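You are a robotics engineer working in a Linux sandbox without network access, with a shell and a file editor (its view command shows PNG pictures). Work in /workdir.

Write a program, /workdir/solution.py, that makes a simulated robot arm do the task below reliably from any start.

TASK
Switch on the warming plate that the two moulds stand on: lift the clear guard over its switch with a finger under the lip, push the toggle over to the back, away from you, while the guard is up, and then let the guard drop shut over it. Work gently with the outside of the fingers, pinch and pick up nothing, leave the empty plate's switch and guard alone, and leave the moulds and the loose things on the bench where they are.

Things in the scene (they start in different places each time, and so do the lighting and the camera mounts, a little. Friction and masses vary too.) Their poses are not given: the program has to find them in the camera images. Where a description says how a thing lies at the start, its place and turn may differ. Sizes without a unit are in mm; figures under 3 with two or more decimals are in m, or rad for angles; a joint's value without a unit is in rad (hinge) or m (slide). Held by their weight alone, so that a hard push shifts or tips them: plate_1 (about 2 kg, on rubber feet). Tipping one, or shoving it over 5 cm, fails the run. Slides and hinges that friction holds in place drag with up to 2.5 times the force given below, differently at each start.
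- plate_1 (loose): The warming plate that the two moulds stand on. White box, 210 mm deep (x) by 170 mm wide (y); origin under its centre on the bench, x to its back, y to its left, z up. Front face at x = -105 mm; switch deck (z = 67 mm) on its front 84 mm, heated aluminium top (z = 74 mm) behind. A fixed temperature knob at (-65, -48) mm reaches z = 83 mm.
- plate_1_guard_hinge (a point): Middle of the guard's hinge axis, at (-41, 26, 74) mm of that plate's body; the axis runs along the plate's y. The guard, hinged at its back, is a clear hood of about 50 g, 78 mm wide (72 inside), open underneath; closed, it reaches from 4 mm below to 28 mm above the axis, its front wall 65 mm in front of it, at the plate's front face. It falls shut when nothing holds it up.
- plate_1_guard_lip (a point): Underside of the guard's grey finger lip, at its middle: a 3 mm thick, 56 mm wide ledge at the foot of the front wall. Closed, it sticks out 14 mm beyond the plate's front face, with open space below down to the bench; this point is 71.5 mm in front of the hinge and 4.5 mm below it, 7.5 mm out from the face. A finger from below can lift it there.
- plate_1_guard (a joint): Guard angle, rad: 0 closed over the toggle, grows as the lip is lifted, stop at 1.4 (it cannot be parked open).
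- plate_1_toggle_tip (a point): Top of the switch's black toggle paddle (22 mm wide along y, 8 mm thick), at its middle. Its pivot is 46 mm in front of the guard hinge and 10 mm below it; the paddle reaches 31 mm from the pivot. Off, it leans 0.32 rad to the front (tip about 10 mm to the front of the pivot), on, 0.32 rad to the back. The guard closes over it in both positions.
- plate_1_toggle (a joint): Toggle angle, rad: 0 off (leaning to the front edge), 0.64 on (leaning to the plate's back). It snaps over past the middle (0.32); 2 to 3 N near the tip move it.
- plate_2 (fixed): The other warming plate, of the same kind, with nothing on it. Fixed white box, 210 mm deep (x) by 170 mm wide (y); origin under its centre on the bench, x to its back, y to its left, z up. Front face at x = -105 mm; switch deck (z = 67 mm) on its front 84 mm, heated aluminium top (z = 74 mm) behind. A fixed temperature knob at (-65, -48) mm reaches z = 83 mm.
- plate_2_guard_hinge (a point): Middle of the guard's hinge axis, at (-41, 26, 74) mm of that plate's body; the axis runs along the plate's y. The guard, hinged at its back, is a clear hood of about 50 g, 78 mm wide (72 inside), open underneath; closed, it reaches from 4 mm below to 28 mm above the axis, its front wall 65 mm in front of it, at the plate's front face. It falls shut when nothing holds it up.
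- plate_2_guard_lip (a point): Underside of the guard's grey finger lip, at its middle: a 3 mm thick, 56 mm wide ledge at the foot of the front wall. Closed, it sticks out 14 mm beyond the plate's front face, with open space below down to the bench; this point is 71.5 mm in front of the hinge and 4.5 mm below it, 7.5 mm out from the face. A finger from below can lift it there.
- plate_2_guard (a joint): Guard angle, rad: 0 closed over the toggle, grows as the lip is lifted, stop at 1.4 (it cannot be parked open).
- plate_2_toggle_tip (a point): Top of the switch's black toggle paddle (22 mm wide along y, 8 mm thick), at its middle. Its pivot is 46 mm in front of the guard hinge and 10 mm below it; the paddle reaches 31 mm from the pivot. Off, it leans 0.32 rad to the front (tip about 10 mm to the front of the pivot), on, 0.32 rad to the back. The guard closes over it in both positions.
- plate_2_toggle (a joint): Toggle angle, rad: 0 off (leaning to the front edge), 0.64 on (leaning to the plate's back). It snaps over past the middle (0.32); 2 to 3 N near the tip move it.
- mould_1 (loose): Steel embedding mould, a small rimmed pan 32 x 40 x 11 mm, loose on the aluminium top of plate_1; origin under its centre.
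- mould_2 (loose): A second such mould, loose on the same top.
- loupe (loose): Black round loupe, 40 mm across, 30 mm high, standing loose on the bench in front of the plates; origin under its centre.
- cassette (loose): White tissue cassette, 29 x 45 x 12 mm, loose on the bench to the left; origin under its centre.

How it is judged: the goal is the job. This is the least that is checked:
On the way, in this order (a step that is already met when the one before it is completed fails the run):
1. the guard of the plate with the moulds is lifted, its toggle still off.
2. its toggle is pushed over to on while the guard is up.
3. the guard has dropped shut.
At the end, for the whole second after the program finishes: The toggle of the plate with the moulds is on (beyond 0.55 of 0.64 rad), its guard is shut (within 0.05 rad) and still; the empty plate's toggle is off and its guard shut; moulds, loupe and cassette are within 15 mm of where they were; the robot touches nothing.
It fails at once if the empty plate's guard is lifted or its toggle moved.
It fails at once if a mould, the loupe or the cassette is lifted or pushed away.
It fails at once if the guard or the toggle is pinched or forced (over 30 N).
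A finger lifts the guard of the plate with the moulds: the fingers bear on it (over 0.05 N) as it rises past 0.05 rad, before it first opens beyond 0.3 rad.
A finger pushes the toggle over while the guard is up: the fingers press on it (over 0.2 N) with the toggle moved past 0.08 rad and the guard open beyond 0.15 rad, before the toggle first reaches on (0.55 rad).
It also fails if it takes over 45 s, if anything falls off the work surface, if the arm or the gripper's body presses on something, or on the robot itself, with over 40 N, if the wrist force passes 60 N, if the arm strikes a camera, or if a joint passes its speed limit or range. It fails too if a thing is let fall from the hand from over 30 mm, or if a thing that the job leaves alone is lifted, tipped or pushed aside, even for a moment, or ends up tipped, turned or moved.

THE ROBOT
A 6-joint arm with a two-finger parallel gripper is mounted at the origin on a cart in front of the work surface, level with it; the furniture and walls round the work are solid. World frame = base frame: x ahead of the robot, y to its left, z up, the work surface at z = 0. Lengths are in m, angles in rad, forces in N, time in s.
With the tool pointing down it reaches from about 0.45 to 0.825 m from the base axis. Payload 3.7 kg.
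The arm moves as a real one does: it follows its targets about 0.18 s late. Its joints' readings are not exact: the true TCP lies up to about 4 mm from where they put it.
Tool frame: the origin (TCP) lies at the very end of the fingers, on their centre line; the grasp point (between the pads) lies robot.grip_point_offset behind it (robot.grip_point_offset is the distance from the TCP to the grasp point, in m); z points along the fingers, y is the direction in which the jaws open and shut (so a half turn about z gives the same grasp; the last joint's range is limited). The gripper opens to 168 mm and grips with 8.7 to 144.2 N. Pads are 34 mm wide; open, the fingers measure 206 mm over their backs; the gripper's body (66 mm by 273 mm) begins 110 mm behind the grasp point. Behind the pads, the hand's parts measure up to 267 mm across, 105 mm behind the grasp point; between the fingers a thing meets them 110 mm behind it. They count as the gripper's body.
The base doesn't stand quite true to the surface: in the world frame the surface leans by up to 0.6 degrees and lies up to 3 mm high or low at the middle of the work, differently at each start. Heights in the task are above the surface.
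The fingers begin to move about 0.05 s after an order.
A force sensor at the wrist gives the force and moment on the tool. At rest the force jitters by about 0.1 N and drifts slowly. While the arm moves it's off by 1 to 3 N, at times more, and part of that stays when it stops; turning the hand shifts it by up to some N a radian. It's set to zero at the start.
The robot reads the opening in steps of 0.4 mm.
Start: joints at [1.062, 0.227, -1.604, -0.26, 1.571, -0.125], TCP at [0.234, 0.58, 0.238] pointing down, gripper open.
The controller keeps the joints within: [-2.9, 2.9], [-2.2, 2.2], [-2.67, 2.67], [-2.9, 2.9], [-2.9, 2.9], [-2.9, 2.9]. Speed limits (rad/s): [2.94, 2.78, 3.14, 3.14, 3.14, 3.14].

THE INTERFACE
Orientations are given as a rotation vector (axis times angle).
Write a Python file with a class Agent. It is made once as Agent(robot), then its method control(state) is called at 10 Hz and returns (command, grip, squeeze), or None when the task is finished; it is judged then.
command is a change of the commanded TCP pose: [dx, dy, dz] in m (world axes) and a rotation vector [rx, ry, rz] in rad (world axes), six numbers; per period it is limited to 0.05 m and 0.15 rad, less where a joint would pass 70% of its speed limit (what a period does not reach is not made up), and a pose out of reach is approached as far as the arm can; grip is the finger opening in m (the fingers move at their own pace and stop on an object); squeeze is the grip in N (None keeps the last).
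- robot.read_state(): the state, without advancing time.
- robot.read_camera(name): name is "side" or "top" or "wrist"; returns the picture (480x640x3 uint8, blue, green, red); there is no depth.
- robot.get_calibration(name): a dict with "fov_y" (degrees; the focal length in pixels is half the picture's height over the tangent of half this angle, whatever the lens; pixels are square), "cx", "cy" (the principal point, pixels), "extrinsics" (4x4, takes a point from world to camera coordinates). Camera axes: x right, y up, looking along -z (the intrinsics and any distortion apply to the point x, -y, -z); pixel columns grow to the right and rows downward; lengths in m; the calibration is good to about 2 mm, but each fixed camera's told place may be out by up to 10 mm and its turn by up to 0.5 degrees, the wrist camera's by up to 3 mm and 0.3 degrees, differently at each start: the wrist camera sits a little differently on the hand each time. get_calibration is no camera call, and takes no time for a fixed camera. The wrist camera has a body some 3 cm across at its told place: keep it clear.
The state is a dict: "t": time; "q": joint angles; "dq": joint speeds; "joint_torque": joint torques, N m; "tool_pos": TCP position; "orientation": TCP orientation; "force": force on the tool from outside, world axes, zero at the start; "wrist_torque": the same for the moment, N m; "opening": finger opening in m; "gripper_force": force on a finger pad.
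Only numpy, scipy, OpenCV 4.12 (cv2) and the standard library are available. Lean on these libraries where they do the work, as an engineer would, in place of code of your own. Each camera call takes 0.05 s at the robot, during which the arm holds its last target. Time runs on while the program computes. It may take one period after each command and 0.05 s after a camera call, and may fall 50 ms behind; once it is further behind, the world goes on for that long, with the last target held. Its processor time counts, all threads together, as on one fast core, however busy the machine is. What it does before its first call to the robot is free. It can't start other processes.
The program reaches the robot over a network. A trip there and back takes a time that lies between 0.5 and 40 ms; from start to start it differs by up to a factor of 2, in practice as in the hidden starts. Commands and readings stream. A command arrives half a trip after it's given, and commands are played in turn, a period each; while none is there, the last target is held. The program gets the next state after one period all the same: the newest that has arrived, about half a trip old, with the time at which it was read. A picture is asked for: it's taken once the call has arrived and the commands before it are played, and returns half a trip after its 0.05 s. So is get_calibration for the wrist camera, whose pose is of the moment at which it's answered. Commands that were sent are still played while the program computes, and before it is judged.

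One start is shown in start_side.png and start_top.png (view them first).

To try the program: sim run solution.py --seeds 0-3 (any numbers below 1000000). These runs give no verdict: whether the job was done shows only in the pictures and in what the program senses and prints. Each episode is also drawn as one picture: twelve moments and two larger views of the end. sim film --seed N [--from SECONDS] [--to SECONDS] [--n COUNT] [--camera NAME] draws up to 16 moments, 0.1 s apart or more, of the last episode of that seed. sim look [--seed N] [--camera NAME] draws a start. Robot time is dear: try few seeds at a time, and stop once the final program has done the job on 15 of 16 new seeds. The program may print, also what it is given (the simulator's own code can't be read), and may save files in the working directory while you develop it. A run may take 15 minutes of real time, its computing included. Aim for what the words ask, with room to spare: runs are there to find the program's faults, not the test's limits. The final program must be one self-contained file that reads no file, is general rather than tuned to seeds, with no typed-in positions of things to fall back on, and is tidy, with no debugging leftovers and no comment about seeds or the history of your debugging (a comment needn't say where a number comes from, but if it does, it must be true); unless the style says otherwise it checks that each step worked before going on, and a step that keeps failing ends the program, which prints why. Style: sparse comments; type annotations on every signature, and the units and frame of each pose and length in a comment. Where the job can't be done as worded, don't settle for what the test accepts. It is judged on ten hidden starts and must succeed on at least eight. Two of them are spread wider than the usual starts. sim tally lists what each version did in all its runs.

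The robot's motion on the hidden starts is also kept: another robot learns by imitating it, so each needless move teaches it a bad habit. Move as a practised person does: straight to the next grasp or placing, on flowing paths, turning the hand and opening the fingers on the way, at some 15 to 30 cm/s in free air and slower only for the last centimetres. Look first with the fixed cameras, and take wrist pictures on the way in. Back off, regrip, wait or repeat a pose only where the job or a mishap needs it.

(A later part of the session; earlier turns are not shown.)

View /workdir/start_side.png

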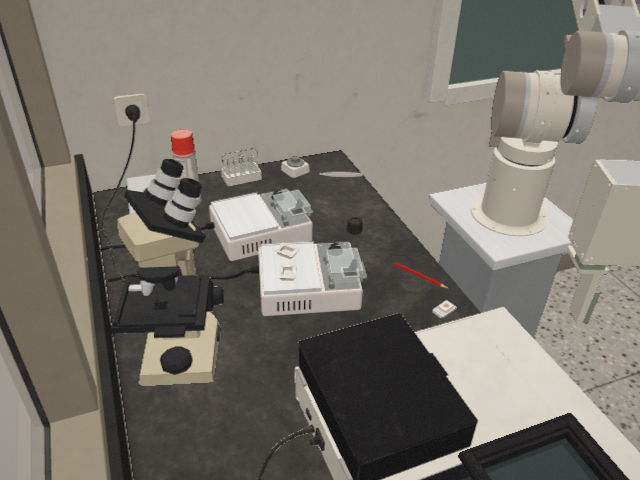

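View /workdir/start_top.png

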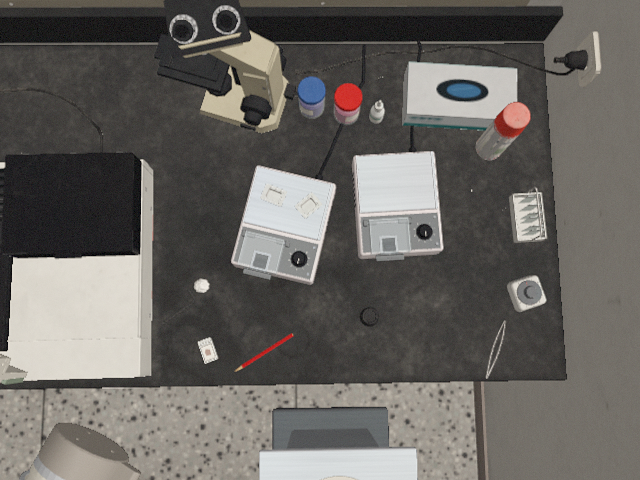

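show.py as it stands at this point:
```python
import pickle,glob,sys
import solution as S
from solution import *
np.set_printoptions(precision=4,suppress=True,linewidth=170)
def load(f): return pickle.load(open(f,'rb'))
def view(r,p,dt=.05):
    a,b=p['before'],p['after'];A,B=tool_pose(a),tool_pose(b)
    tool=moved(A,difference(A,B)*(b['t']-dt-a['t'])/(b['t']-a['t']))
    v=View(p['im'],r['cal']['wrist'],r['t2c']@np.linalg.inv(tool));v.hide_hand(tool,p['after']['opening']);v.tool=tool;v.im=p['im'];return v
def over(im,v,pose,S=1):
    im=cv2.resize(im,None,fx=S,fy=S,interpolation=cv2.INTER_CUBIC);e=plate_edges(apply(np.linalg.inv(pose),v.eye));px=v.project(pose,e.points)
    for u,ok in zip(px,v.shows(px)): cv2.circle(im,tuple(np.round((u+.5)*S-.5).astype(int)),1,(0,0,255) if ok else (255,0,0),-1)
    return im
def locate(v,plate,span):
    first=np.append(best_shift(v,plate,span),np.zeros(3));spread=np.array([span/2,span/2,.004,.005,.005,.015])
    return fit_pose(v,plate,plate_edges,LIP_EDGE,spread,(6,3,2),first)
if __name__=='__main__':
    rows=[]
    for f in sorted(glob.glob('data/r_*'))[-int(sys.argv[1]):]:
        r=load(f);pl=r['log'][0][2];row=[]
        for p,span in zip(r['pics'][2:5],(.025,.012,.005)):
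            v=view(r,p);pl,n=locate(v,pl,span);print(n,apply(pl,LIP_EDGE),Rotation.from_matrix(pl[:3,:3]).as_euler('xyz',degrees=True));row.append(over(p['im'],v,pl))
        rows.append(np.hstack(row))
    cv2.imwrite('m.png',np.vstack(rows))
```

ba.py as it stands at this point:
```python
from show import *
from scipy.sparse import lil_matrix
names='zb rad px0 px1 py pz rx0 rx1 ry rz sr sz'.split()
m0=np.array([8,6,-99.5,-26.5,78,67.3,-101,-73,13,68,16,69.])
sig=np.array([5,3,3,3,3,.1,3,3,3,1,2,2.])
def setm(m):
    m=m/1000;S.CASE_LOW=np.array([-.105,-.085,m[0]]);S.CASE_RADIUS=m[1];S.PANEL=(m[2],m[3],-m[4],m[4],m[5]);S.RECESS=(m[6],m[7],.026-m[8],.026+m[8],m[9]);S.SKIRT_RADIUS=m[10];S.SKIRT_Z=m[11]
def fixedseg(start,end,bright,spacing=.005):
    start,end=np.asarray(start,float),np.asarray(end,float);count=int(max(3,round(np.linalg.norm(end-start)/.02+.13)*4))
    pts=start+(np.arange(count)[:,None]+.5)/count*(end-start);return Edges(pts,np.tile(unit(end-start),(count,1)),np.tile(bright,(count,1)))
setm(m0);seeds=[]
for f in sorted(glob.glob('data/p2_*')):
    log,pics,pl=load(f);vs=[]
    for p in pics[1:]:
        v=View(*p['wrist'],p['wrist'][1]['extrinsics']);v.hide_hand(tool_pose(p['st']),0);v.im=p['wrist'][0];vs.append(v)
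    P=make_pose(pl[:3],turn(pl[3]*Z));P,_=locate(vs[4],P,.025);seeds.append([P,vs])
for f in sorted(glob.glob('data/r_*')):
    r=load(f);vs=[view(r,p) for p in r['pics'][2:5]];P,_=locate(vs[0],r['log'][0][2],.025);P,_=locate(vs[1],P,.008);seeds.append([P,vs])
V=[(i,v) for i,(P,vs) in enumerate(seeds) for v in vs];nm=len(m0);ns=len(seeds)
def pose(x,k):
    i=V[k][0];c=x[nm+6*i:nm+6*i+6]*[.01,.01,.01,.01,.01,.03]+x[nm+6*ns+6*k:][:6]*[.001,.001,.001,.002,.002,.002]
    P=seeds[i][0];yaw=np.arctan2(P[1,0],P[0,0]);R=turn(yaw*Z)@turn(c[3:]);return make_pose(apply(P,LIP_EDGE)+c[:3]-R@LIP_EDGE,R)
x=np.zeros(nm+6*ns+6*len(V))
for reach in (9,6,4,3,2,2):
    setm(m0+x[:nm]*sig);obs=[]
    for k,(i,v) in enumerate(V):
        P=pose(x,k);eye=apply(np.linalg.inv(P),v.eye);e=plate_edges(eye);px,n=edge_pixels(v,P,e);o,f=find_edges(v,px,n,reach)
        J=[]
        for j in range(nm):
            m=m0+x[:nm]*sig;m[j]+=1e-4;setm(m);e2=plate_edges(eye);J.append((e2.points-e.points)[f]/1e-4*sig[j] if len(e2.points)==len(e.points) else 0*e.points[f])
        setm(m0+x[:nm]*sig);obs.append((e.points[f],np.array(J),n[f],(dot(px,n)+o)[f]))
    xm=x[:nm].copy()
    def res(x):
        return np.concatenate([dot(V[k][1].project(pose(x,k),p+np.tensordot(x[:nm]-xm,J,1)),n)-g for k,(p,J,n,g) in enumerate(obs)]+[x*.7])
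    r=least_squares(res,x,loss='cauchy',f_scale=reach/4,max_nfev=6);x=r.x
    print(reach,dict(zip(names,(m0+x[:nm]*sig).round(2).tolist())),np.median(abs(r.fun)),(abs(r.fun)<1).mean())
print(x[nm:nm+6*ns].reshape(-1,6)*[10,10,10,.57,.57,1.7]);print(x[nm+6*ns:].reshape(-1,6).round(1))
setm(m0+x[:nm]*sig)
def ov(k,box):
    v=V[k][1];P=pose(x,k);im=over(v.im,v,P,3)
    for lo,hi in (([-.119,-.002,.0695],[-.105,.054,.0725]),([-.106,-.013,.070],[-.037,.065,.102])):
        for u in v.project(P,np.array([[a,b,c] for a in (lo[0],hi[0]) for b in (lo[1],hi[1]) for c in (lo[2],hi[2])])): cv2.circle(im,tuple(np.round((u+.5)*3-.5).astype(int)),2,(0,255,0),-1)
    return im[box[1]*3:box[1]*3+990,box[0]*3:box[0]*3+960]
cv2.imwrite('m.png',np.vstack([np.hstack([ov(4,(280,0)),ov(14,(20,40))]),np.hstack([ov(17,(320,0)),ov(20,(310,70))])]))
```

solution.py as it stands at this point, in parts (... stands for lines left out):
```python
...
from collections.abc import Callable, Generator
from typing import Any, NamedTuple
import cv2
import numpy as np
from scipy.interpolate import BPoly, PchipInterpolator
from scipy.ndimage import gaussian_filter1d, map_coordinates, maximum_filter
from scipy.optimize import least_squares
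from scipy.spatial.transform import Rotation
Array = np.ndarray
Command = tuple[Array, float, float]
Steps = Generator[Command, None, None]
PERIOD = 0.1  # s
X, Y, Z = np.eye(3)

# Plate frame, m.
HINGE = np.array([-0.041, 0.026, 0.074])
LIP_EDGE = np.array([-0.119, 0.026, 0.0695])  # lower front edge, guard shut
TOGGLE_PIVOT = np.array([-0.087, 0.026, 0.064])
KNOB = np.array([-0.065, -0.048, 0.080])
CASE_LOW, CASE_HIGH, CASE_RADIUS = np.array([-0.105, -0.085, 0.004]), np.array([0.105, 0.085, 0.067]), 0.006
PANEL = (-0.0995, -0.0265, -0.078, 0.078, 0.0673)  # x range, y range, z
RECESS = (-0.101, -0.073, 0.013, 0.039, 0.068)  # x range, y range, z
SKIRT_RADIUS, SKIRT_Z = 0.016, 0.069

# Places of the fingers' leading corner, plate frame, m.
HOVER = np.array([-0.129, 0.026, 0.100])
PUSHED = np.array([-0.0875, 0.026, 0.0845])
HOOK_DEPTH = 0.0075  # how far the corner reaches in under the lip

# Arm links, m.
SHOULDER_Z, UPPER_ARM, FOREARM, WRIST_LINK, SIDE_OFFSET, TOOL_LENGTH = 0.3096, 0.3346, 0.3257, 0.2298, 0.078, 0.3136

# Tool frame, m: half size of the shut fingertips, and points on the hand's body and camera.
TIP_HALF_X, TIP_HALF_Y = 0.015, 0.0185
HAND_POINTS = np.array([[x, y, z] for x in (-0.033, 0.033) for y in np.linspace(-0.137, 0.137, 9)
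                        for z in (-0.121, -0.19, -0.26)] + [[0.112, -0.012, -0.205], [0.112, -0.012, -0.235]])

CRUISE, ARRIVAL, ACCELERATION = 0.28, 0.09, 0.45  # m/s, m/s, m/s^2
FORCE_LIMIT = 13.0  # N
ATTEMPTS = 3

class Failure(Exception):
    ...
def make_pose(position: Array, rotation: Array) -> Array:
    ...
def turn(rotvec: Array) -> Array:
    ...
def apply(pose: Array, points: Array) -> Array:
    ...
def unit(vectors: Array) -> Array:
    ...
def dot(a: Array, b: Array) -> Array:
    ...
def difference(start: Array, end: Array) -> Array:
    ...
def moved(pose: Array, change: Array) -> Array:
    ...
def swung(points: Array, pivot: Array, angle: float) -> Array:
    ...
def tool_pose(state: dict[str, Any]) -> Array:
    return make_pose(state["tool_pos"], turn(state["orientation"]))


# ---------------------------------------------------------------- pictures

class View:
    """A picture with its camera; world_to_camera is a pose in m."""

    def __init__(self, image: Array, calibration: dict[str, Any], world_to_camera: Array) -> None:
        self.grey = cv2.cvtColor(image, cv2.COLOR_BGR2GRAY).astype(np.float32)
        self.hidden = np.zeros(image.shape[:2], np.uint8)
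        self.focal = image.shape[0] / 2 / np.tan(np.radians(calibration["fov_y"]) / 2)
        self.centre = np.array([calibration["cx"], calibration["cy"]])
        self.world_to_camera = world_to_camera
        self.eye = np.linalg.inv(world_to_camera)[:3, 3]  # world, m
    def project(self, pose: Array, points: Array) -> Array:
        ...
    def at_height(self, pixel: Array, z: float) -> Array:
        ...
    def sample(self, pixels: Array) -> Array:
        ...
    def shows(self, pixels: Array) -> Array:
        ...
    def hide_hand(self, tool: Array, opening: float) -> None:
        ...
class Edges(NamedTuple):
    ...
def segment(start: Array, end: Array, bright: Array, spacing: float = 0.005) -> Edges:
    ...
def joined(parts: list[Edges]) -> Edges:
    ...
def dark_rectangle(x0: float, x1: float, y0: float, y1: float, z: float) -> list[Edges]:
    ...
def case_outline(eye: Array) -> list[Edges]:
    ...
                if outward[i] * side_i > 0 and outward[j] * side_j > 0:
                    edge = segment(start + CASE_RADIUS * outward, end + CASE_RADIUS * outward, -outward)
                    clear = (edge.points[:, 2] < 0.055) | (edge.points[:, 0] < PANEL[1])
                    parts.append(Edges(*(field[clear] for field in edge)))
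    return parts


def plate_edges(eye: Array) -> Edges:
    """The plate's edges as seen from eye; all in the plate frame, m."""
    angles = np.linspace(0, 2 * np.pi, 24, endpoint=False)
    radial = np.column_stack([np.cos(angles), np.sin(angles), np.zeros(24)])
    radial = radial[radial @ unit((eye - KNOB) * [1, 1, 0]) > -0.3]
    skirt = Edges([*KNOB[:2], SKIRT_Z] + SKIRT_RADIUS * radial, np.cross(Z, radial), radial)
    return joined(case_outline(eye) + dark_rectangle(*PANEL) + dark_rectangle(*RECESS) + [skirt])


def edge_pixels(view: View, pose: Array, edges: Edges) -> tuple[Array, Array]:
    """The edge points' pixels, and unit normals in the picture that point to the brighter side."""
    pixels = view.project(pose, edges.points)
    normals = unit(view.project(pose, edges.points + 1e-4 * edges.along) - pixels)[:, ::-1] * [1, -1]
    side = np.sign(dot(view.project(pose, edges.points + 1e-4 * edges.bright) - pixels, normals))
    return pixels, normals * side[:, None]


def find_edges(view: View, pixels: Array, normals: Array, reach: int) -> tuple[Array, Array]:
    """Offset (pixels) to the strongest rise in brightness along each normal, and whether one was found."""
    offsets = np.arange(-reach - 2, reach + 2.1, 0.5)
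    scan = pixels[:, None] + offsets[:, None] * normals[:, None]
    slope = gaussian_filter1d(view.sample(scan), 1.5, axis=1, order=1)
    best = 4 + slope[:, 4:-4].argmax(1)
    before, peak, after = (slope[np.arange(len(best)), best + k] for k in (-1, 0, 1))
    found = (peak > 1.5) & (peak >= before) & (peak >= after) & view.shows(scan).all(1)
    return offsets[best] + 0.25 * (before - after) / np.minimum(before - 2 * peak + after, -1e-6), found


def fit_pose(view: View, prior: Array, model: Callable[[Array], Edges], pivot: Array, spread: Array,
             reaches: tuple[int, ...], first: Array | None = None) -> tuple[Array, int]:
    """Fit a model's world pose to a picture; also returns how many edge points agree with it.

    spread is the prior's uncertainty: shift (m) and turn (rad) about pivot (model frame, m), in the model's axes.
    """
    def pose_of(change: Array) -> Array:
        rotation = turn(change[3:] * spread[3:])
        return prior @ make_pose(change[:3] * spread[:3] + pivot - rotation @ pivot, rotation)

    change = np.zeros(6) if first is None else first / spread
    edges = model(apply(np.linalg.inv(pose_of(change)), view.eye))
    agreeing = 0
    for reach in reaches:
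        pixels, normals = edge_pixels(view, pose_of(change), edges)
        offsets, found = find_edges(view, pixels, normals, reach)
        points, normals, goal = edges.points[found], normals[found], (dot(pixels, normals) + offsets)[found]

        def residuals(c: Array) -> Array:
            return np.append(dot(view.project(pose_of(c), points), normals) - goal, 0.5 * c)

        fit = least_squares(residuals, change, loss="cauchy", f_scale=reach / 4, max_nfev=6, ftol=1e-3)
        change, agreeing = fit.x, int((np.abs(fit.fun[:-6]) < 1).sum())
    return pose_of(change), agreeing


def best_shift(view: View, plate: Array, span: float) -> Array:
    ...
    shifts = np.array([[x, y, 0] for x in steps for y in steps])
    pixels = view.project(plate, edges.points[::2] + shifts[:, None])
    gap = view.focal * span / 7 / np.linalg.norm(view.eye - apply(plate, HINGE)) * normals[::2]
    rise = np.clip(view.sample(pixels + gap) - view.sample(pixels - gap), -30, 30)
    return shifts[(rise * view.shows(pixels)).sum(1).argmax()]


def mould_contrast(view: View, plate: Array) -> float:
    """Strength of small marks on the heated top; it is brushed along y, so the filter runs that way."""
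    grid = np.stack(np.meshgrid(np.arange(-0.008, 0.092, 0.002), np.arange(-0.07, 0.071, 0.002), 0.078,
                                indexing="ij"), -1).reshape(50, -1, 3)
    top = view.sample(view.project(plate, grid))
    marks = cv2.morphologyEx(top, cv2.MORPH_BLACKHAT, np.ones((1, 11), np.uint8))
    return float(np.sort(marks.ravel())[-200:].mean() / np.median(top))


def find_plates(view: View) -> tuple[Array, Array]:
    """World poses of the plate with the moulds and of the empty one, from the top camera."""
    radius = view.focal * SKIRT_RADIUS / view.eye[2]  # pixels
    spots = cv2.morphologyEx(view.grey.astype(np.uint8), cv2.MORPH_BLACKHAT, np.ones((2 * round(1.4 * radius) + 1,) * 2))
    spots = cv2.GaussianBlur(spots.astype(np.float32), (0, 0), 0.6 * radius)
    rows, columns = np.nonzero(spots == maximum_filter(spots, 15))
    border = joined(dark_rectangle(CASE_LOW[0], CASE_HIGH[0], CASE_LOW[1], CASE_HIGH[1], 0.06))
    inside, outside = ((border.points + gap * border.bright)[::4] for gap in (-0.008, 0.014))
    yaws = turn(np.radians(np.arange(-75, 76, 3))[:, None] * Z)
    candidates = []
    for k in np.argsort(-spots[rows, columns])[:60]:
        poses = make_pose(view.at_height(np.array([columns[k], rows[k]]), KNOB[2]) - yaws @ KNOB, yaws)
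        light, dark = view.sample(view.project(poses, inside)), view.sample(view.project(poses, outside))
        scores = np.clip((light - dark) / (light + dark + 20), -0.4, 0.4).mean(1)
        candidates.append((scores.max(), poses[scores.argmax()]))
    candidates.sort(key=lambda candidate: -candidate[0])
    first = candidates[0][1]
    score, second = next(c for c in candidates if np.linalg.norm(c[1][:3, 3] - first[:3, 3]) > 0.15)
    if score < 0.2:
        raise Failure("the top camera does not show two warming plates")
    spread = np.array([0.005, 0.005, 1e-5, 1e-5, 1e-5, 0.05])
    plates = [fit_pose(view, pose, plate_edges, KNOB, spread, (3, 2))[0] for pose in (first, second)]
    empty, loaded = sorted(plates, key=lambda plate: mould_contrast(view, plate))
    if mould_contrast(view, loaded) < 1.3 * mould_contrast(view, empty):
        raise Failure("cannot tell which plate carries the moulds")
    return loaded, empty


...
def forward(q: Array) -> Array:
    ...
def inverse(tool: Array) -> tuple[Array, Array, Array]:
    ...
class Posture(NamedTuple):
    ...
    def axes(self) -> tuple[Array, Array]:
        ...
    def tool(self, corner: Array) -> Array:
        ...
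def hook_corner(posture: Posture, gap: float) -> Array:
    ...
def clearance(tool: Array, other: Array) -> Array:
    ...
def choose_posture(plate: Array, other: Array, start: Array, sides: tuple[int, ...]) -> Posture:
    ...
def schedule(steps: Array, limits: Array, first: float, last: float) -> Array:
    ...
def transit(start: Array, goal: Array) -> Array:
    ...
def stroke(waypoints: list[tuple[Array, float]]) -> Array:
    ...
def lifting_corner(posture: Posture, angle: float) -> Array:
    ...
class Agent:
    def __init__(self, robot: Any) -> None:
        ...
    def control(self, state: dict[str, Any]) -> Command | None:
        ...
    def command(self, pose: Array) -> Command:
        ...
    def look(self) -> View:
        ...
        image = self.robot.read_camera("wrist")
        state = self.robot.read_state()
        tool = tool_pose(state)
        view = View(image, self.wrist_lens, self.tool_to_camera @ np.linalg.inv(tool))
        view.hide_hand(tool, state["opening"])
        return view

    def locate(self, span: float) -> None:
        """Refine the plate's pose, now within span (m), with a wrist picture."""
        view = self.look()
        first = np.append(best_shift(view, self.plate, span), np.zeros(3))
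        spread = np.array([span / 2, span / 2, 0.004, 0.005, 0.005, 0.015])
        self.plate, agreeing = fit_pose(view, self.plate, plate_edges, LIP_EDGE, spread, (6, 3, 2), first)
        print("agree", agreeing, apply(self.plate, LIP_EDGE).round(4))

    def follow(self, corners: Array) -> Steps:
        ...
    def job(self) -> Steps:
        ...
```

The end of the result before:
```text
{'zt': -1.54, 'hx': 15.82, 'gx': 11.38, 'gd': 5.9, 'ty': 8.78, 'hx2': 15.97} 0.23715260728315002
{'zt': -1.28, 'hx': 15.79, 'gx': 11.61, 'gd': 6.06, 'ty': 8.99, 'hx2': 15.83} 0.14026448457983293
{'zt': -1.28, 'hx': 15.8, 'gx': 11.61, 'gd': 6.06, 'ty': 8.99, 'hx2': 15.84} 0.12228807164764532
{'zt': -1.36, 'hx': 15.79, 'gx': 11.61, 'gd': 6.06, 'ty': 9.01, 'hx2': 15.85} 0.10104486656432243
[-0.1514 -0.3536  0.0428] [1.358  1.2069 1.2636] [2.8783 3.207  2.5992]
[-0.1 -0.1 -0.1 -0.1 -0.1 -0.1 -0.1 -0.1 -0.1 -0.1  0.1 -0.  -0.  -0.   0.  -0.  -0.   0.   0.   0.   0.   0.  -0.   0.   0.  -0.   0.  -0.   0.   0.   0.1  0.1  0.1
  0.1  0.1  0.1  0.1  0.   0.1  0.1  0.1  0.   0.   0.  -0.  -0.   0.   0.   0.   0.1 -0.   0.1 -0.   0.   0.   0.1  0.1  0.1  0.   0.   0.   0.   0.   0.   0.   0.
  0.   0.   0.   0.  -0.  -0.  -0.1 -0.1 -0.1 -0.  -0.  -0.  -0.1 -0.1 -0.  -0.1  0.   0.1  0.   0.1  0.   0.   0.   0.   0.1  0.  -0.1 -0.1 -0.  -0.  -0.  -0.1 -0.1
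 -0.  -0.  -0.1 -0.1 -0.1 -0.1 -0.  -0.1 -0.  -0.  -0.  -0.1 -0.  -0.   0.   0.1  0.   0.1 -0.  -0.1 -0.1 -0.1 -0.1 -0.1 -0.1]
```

```bash
cd /workdir; python3 - <<'E'
import re
s=open('solution.py').read()
def sub(a,b,new):
    global s
    i=s.index(a);j=s.index(b,i);s=s[:i]+new+s[j:]
sub('CASE_LOW, CASE_HIGH','\n# Places','''CASE_LOW, CASE_HIGH, CASE_RADIUS = np.array([-0.105, -0.085, 0.0092]), np.array([0.105, 0.085, 0.067]), 0.006
PANEL = (-0.1004, -0.026, -0.079, 0.079, 0.0672)  # grey switch panel: x range, y range, z
RECESS = (-0.101, -0.0732, 0.013, 0.039, 0.0688)  # dark recess of the toggle: x range, y range, z
TOP_FRONT, TOP_BACK, TOP_Z = -0.0195, 0.098, 0.074  # heated top
SKIRT_RADIUS, SKIRT_Z = 0.0168, 0.0684  # foot of the knob
''')
s=s.replace('''TIP_HALF_X, TIP_HALF_Y = 0.015, 0.0185
''','''TIP_HALF_X, TIP_HALF_Y = 0.017, 0.019
PAD_HALF_X, PAD_THICKNESS, PAD_END, GROOVE_HALF_X, GROOVE_DEPTH = 0.0158, 0.009, -0.0013, 0.0116, 0.006
''').replace("half size of the shut fingertips, and points","half size of the shut fingertips, the V-grooved pads, and points")
s=s.replace('''    """A picture with its camera; world_to_camera is a pose in m."""

    def __init__(self, image: Array, calibration: dict[str, Any], world_to_camera: Array) -> None:
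        self.grey = cv2.cvtColor(image, cv2.COLOR_BGR2GRAY).astype(np.float32)''','''    """A one-channel picture with its camera; world_to_camera is a pose in m."""

    def __init__(self, image: Array, calibration: dict[str, Any], world_to_camera: Array) -> None:
        self.grey = (cv2.cvtColor(image, cv2.COLOR_BGR2GRAY) if image.ndim == 3 else image).astype(np.float32)''').replace("A one-channel picture","A picture")
sub('def plate_edges','def edge_pixels','''def plate_edges(eye: Array) -> Edges:
    """The plate's edges as seen from eye; all in the plate frame, m."""
    angles = np.linspace(0, 2 * np.pi, 32, endpoint=False)
    radial = np.column_stack([np.cos(angles), np.sin(angles), np.zeros(32)])
    radial = radial[radial @ unit((eye - KNOB) * [1, 1, 0]) > -0.3]
    skirt = Edges([*KNOB[:2], SKIRT_Z] + SKIRT_RADIUS * radial, np.cross(Z, radial), radial)
    top = [segment([x, -0.07, z], [x, 0.07, z], bright) for x, z, bright in
           ((TOP_FRONT, TOP_Z, X), (TOP_FRONT, CASE_HIGH[2], -X), (TOP_BACK, TOP_Z, -X))]
    edges = joined(case_outline(eye) + dark_rectangle(*PANEL) + dark_rectangle(*RECESS) + top + [skirt])
    sight = eye - edges.points
    clear = np.ones(len(sight), bool)
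    for low, high in OBSTRUCTIONS:
        crossings = np.sort([(low - edges.points) / sight, (high - edges.points) / sight], axis=0)
        clear &= np.maximum(crossings[0].max(1), 0) > crossings[1].min(1)
    return Edges(*(field[clear] for field in edges))


def pad_edges(opening: float) -> Edges:
    """Outline of the green pads' ends at an opening (m), in the tool frame, m; the pad is the brighter side."""
    parts = []
    for side in (Y, -Y):
        face = opening / 2 * side + PAD_END * Z
        corner = face + PAD_HALF_X * X + PAD_THICKNESS * side
        parts += [segment(corner - 0.008 * side, corner - 0.002 * side, -Z, 0.0006),
                  segment(corner - 0.003 * Z, corner - 0.055 * Z, -side, 0.003)]
        for rim in (face + GROOVE_HALF_X * X, face - GROOVE_HALF_X * X):
            wall = face + GROOVE_DEPTH * side - rim
            parts.append(segment(rim + 0.1 * wall, rim + 0.9 * wall, side, 0.001))
    return joined(parts)


''')
s=s.replace('''  # foot of the knob
''','''  # foot of the knob
OBSTRUCTIONS = np.array([[[-0.120, -0.004, 0.068], [-0.104, 0.056, 0.074]],  # lip
                         [[-0.108, -0.004, 0.068], [-0.103, 0.056, 0.084]],  # its backing
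                         [[-0.101, 0.014, 0.072], [-0.084, 0.038, 0.096]],  # toggle
                         [[-0.047, -0.024, 0.068], [-0.035, 0.076, 0.080]]])  # hinge
''')
sub('def fit_pose','def mould_contrast','''def fit_pose(view: View, prior: Array, edges: Edges, pivot: Array, spread: Array, reaches: tuple[int, ...],
             shift: Array = np.zeros(3)) -> tuple[Array, float]:
    """Fit the world pose of a set of edges to a picture; also returns the share of those in view that agree.

    spread is the prior's uncertainty: shift (m) and turn (rad) about pivot. The fit starts from shift (m).
    All three are in the edges' own frame.
    """
    def pose_of(change: Array) -> Array:
        rotation = turn(change[..., 3:] * spread[3:])
        return prior @ make_pose(change[..., :3] * spread[:3] + pivot - rotation @ pivot, rotation)

    change = np.append(shift / spread[:3], np.zeros(3))
    for reach in reaches:
        pixels, normals = edge_pixels(view, pose_of(change), edges)
        offsets, found = find_edges(view, pixels, normals, reach)
        slopes = dot(view.project(pose_of(change + 0.01 * np.eye(6)), edges.points) - pixels, normals).T / 0.01
        matrix = np.vstack([slopes[found], 0.5 * np.eye(6)])
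        goal = np.append(offsets[found] + slopes[found] @ change, np.zeros(6))
        fit = least_squares(lambda c: matrix @ c - goal, change, lambda c: matrix.copy(), loss="soft_l1",
                            f_scale=reach / 8, max_nfev=8, ftol=1e-3)
        change = fit.x
    return pose_of(change), (np.abs(fit.fun[:-6]) < 0.8).sum() / max(view.shows(pixels).sum(), 60)


def refine_plate(view: View, plate: Array, span: float) -> tuple[Array, float]:
    """Fit the plate's world pose, known to within span (m), to a wrist picture; also returns the fit's agreement."""
    edges = plate_edges(apply(np.linalg.inv(plate), view.eye))
    _, normals = edge_pixels(view, plate, edges)
    steps = np.linspace(-span, span, 15)
    gap = max(2.0, 0.8 * view.focal * span / 7 / np.linalg.norm(view.eye - apply(plate, HINGE))) * normals[::2]
    spread = np.array([span / 2, span / 2, 0.004, 0.005, 0.005, 0.015])
    fits = []
    for height in np.linspace(-1, 1, 5) * min(span, 0.007):
        shifts = np.array([[x, y, height] for x in steps for y in steps])
        pixels = view.project(plate, edges.points[::2] + shifts[:, None])
        rise = np.clip(view.sample(pixels + gap) - view.sample(pixels - gap), -25, 25) * view.shows(pixels)
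        fits.append(fit_pose(view, plate, edges, LIP_EDGE, spread, (7, 4, 2, 2), shifts[rise.sum(1).argmax()]))
    return max(fits, key=lambda fit: fit[1])


def camera_mount(image: Array, lens: dict[str, Any], told: Array, opening: float) -> Array:
    """The tool's pose in the wrist camera's frame (m): the told one, corrected by where the pads appear."""
    green = cv2.GaussianBlur(np.log(image + np.float32(10)) @ np.float32([-400, 800, -400]), (0, 0), 0.7)
    view = View(green, lens, told)
    spread = np.repeat([0.0015, 0.002], 3)
    error, agreement = fit_pose(view, np.eye(4), pad_edges(opening), view.eye, spread, (10, 4, 2))
    return told @ error if agreement > 0.6 else told


''')
s=s.replace("fit_pose(view, pose, plate_edges, KNOB, spread, (3, 2))[0] for pose in (first, second)]","fit_pose(view, pose, plate_edges(apply(np.linalg.inv(pose), view.eye)), KNOB, spread, (3, 2))[0]\n              for pose in (first, second)]")
open('solution.py','w').write(s)

s=open('show.py').read()
sub('def locate','if __name__','''def locate(v,plate,span): return refine_plate(v,plate,span)
def mount(r):
    if 'm' not in r: st=r['pics'][0]['before'];r['m']=camera_mount(r['pics'][0]['im'],r['cal']['wrist'],r['cal']['wrist']['extrinsics']@tool_pose(st),st['opening'])
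    return r['m']
''')
s=s.replace("r['t2c']@","mount(r)@").replace("(.025,.012,.005)","(.025,.007,.007)").replace("pl,n=locate(v,pl,span);print(n,","t=time.process_time();pl,n=locate(v,pl,span);print(round(time.process_time()-t,3),round(n,2),").replace("glob,sys","glob,sys,time")
open('show.py','w').write(s)
s=open('ba.py').read()
s=s.replace("sr sz'","sr sz tf tb'").replace("[8,6,-99.5,-26.5,78,67.3,-101,-73,13,68,16,69.]","[9.2,6,-100.4,-26,79,67.2,-101,-73.2,13,68.8,16.8,68.4,-19.5,98]").replace("1,2,2.])","1,2,2.,2,3])").replace("S.SKIRT_Z=m[11]","S.SKIRT_Z=m[11];S.TOP_FRONT=m[12];S.TOP_BACK=m[13]")
s=s.replace("log,pics,pl=load(f);vs=[]","log,pics,pl=load(f);vs=[];p=pics[0];M=camera_mount(*p['wrist'],p['wrist'][1]['extrinsics']@tool_pose(p['st']),.168)").replace("View(*p['wrist'],p['wrist'][1]['extrinsics'])","View(*p['wrist'],M@np.linalg.inv(tool_pose(p['st'])))").replace("(9,6,4,3,2,2)","(6,4,3,2,2)")
open('ba.py','w').write(s)
E
python3 ba.py; cp m.png m2.png; python3 show.py 3
```

View /workdir/m2.png

```text
6 {'zb': 8.97, 'rad': 6.46, 'px0': -100.27, 'px1': -26.45, 'py': 78.87, 'pz': 67.2, 'rx0': -101.0, 'rx1': -73.33, 'ry': 10.51, 'rz': 68.82, 'sr': 16.83, 'sz': 68.35, 'tf': -19.21, 'tb': 98.83} 0.5638474390008525 0.7158980973879394
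4 {'zb': 9.03, 'rad': 7.06, 'px0': -99.97, 'px1': -26.02, 'py': 78.8, 'pz': 67.19, 'rx0': -101.0, 'rx1': -73.05, 'ry': 12.64, 'rz': 69.18, 'sr': 16.7, 'sz': 68.54, 'tf': -19.09, 'tb': 98.06} 0.19974463329961623 0.9263540290620872
3 {'zb': 9.49, 'rad': 5.85, 'px0': -100.47, 'px1': -25.93, 'py': 79.07, 'pz': 67.26, 'rx0': -101.35, 'rx1': -73.38, 'ry': 13.07, 'rz': 69.17, 'sr': 16.81, 'sz': 68.52, 'tf': -18.91, 'tb': 99.5} 0.1361310966457836 0.9508943089430895
2 {'zb': 9.73, 'rad': 5.46, 'px0': -100.61, 'px1': -26.03, 'py': 79.14, 'pz': 67.41, 'rx0': -101.01, 'rx1': -73.48, 'ry': 13.18, 'rz': 69.26, 'sr': 16.81, 'sz': 68.51, 'tf': -18.88, 'tb': 99.74} 0.11061909015460003 0.9709771041599484
2 {'zb': 9.74, 'rad': 5.42, 'px0': -100.63, 'px1': -26.04, 'py': 79.15, 'pz': 67.42, 'rx0': -101.01, 'rx1': -73.48, 'ry': 13.17, 'rz': 69.26, 'sr': 16.84, 'sz': 68.55, 'tf': -18.88, 'tb': 99.74} 0.10839195862200768 0.9723561555769848
[[ 1.7728  0.2024  0.1101  0.7135 -0.0026 -0.1325]
 [ 1.911   0.9019  1.0252  0.0991  0.5196 -0.129 ]
 [ 0.0129  0.7312 -2.8581  0.1767  0.1859 -0.7437]
 [ 0.4117 -3.9498  0.1107 -0.2335  0.813   0.045 ]
 [ 0.4042 -0.3566 -0.0373 -0.0545 -0.1349 -0.0223]]
[[ 0.2 -0.  -1.4  0.1  0.7  0.2]
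 [ 0.1  0.1  0.1  0.1 -0.7  0. ]
 [ 0.1  0.   0.4  0.  -2.8 -0.1]
 [ 0.3  0.   0.2 -0.  -4.3 -0.3]
 [-1.4 -0.6 -0.9 -0.8  3.8  1.1]
 [-0.4  0.3  0.1  0.3  0.2 -0.1]
 [ 0.3 -0.1 -1.3 -0.   0.2 -0.1]
 [-0.2 -0.1  0.3  0.1 -0.2 -0.1]
 [ 0.6  0.2  0.4  0.1  0.1 -0.3]
 [ 0.1  0.3  0.5 -0.  -1.   0.2]
 [-1.5 -1.2 -1.6 -0.6  3.9  1. ]
 [-0.3  0.  -0.4  0.3  0.3 -0.1]
 [-1.4 -2.  -0.5 -0.   1.4 -1.7]
 [ 0.2  0.1  2.7  0.  -0.1  1. ]
 [ 0.1  0.1  2.7  0.1 -0.2  1.1]
 [ 1.1 -0.4  0.3 -4.2  0.5  0.6]
 [-0.2  3.7 -0.3  0.  -0.2 -0.2]
 [-0.2  3.8 -0.   0.  -0.1 -0.1]
 [ 0.7 -1.3 -0.1 -0.5  0.3 -0.6]
 [-0.2  0.1 -0.2  0.3 -0.1  0.2]
 [-0.2  0.2  0.3  0.1 -0.2  0.2]]
0.157 0.91 [ 0.4183 -0.1706  0.0701] [-0.1612 -0.0203 23.9158]
0.161 0.8 [ 0.4196 -0.169   0.0716] [ 0.643  -0.1348 24.8979]
0.168 0.82 [ 0.4196 -0.1689  0.0715] [ 0.6073 -0.1278 24.8838]
0.172 0.98 [0.4089 0.149  0.0676] [-0.6897  0.6031  9.9461]
0.166 0.8 [0.4079 0.1525 0.0662] [-0.2561  0.6408  9.7691]
0.164 0.78 [0.408  0.1525 0.0665] [-0.2648  0.6787  9.7793]
0.177 0.97 [0.5657 0.0994 0.0677] [ -0.4746   0.1151 -15.6549]
0.169 0.92 [0.5662 0.0985 0.064 ] [ -0.0341  -0.3477 -15.3966]
0.177 0.92 [0.5662 0.0986 0.0645] [ -0.0541  -0.3572 -15.4048]
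```

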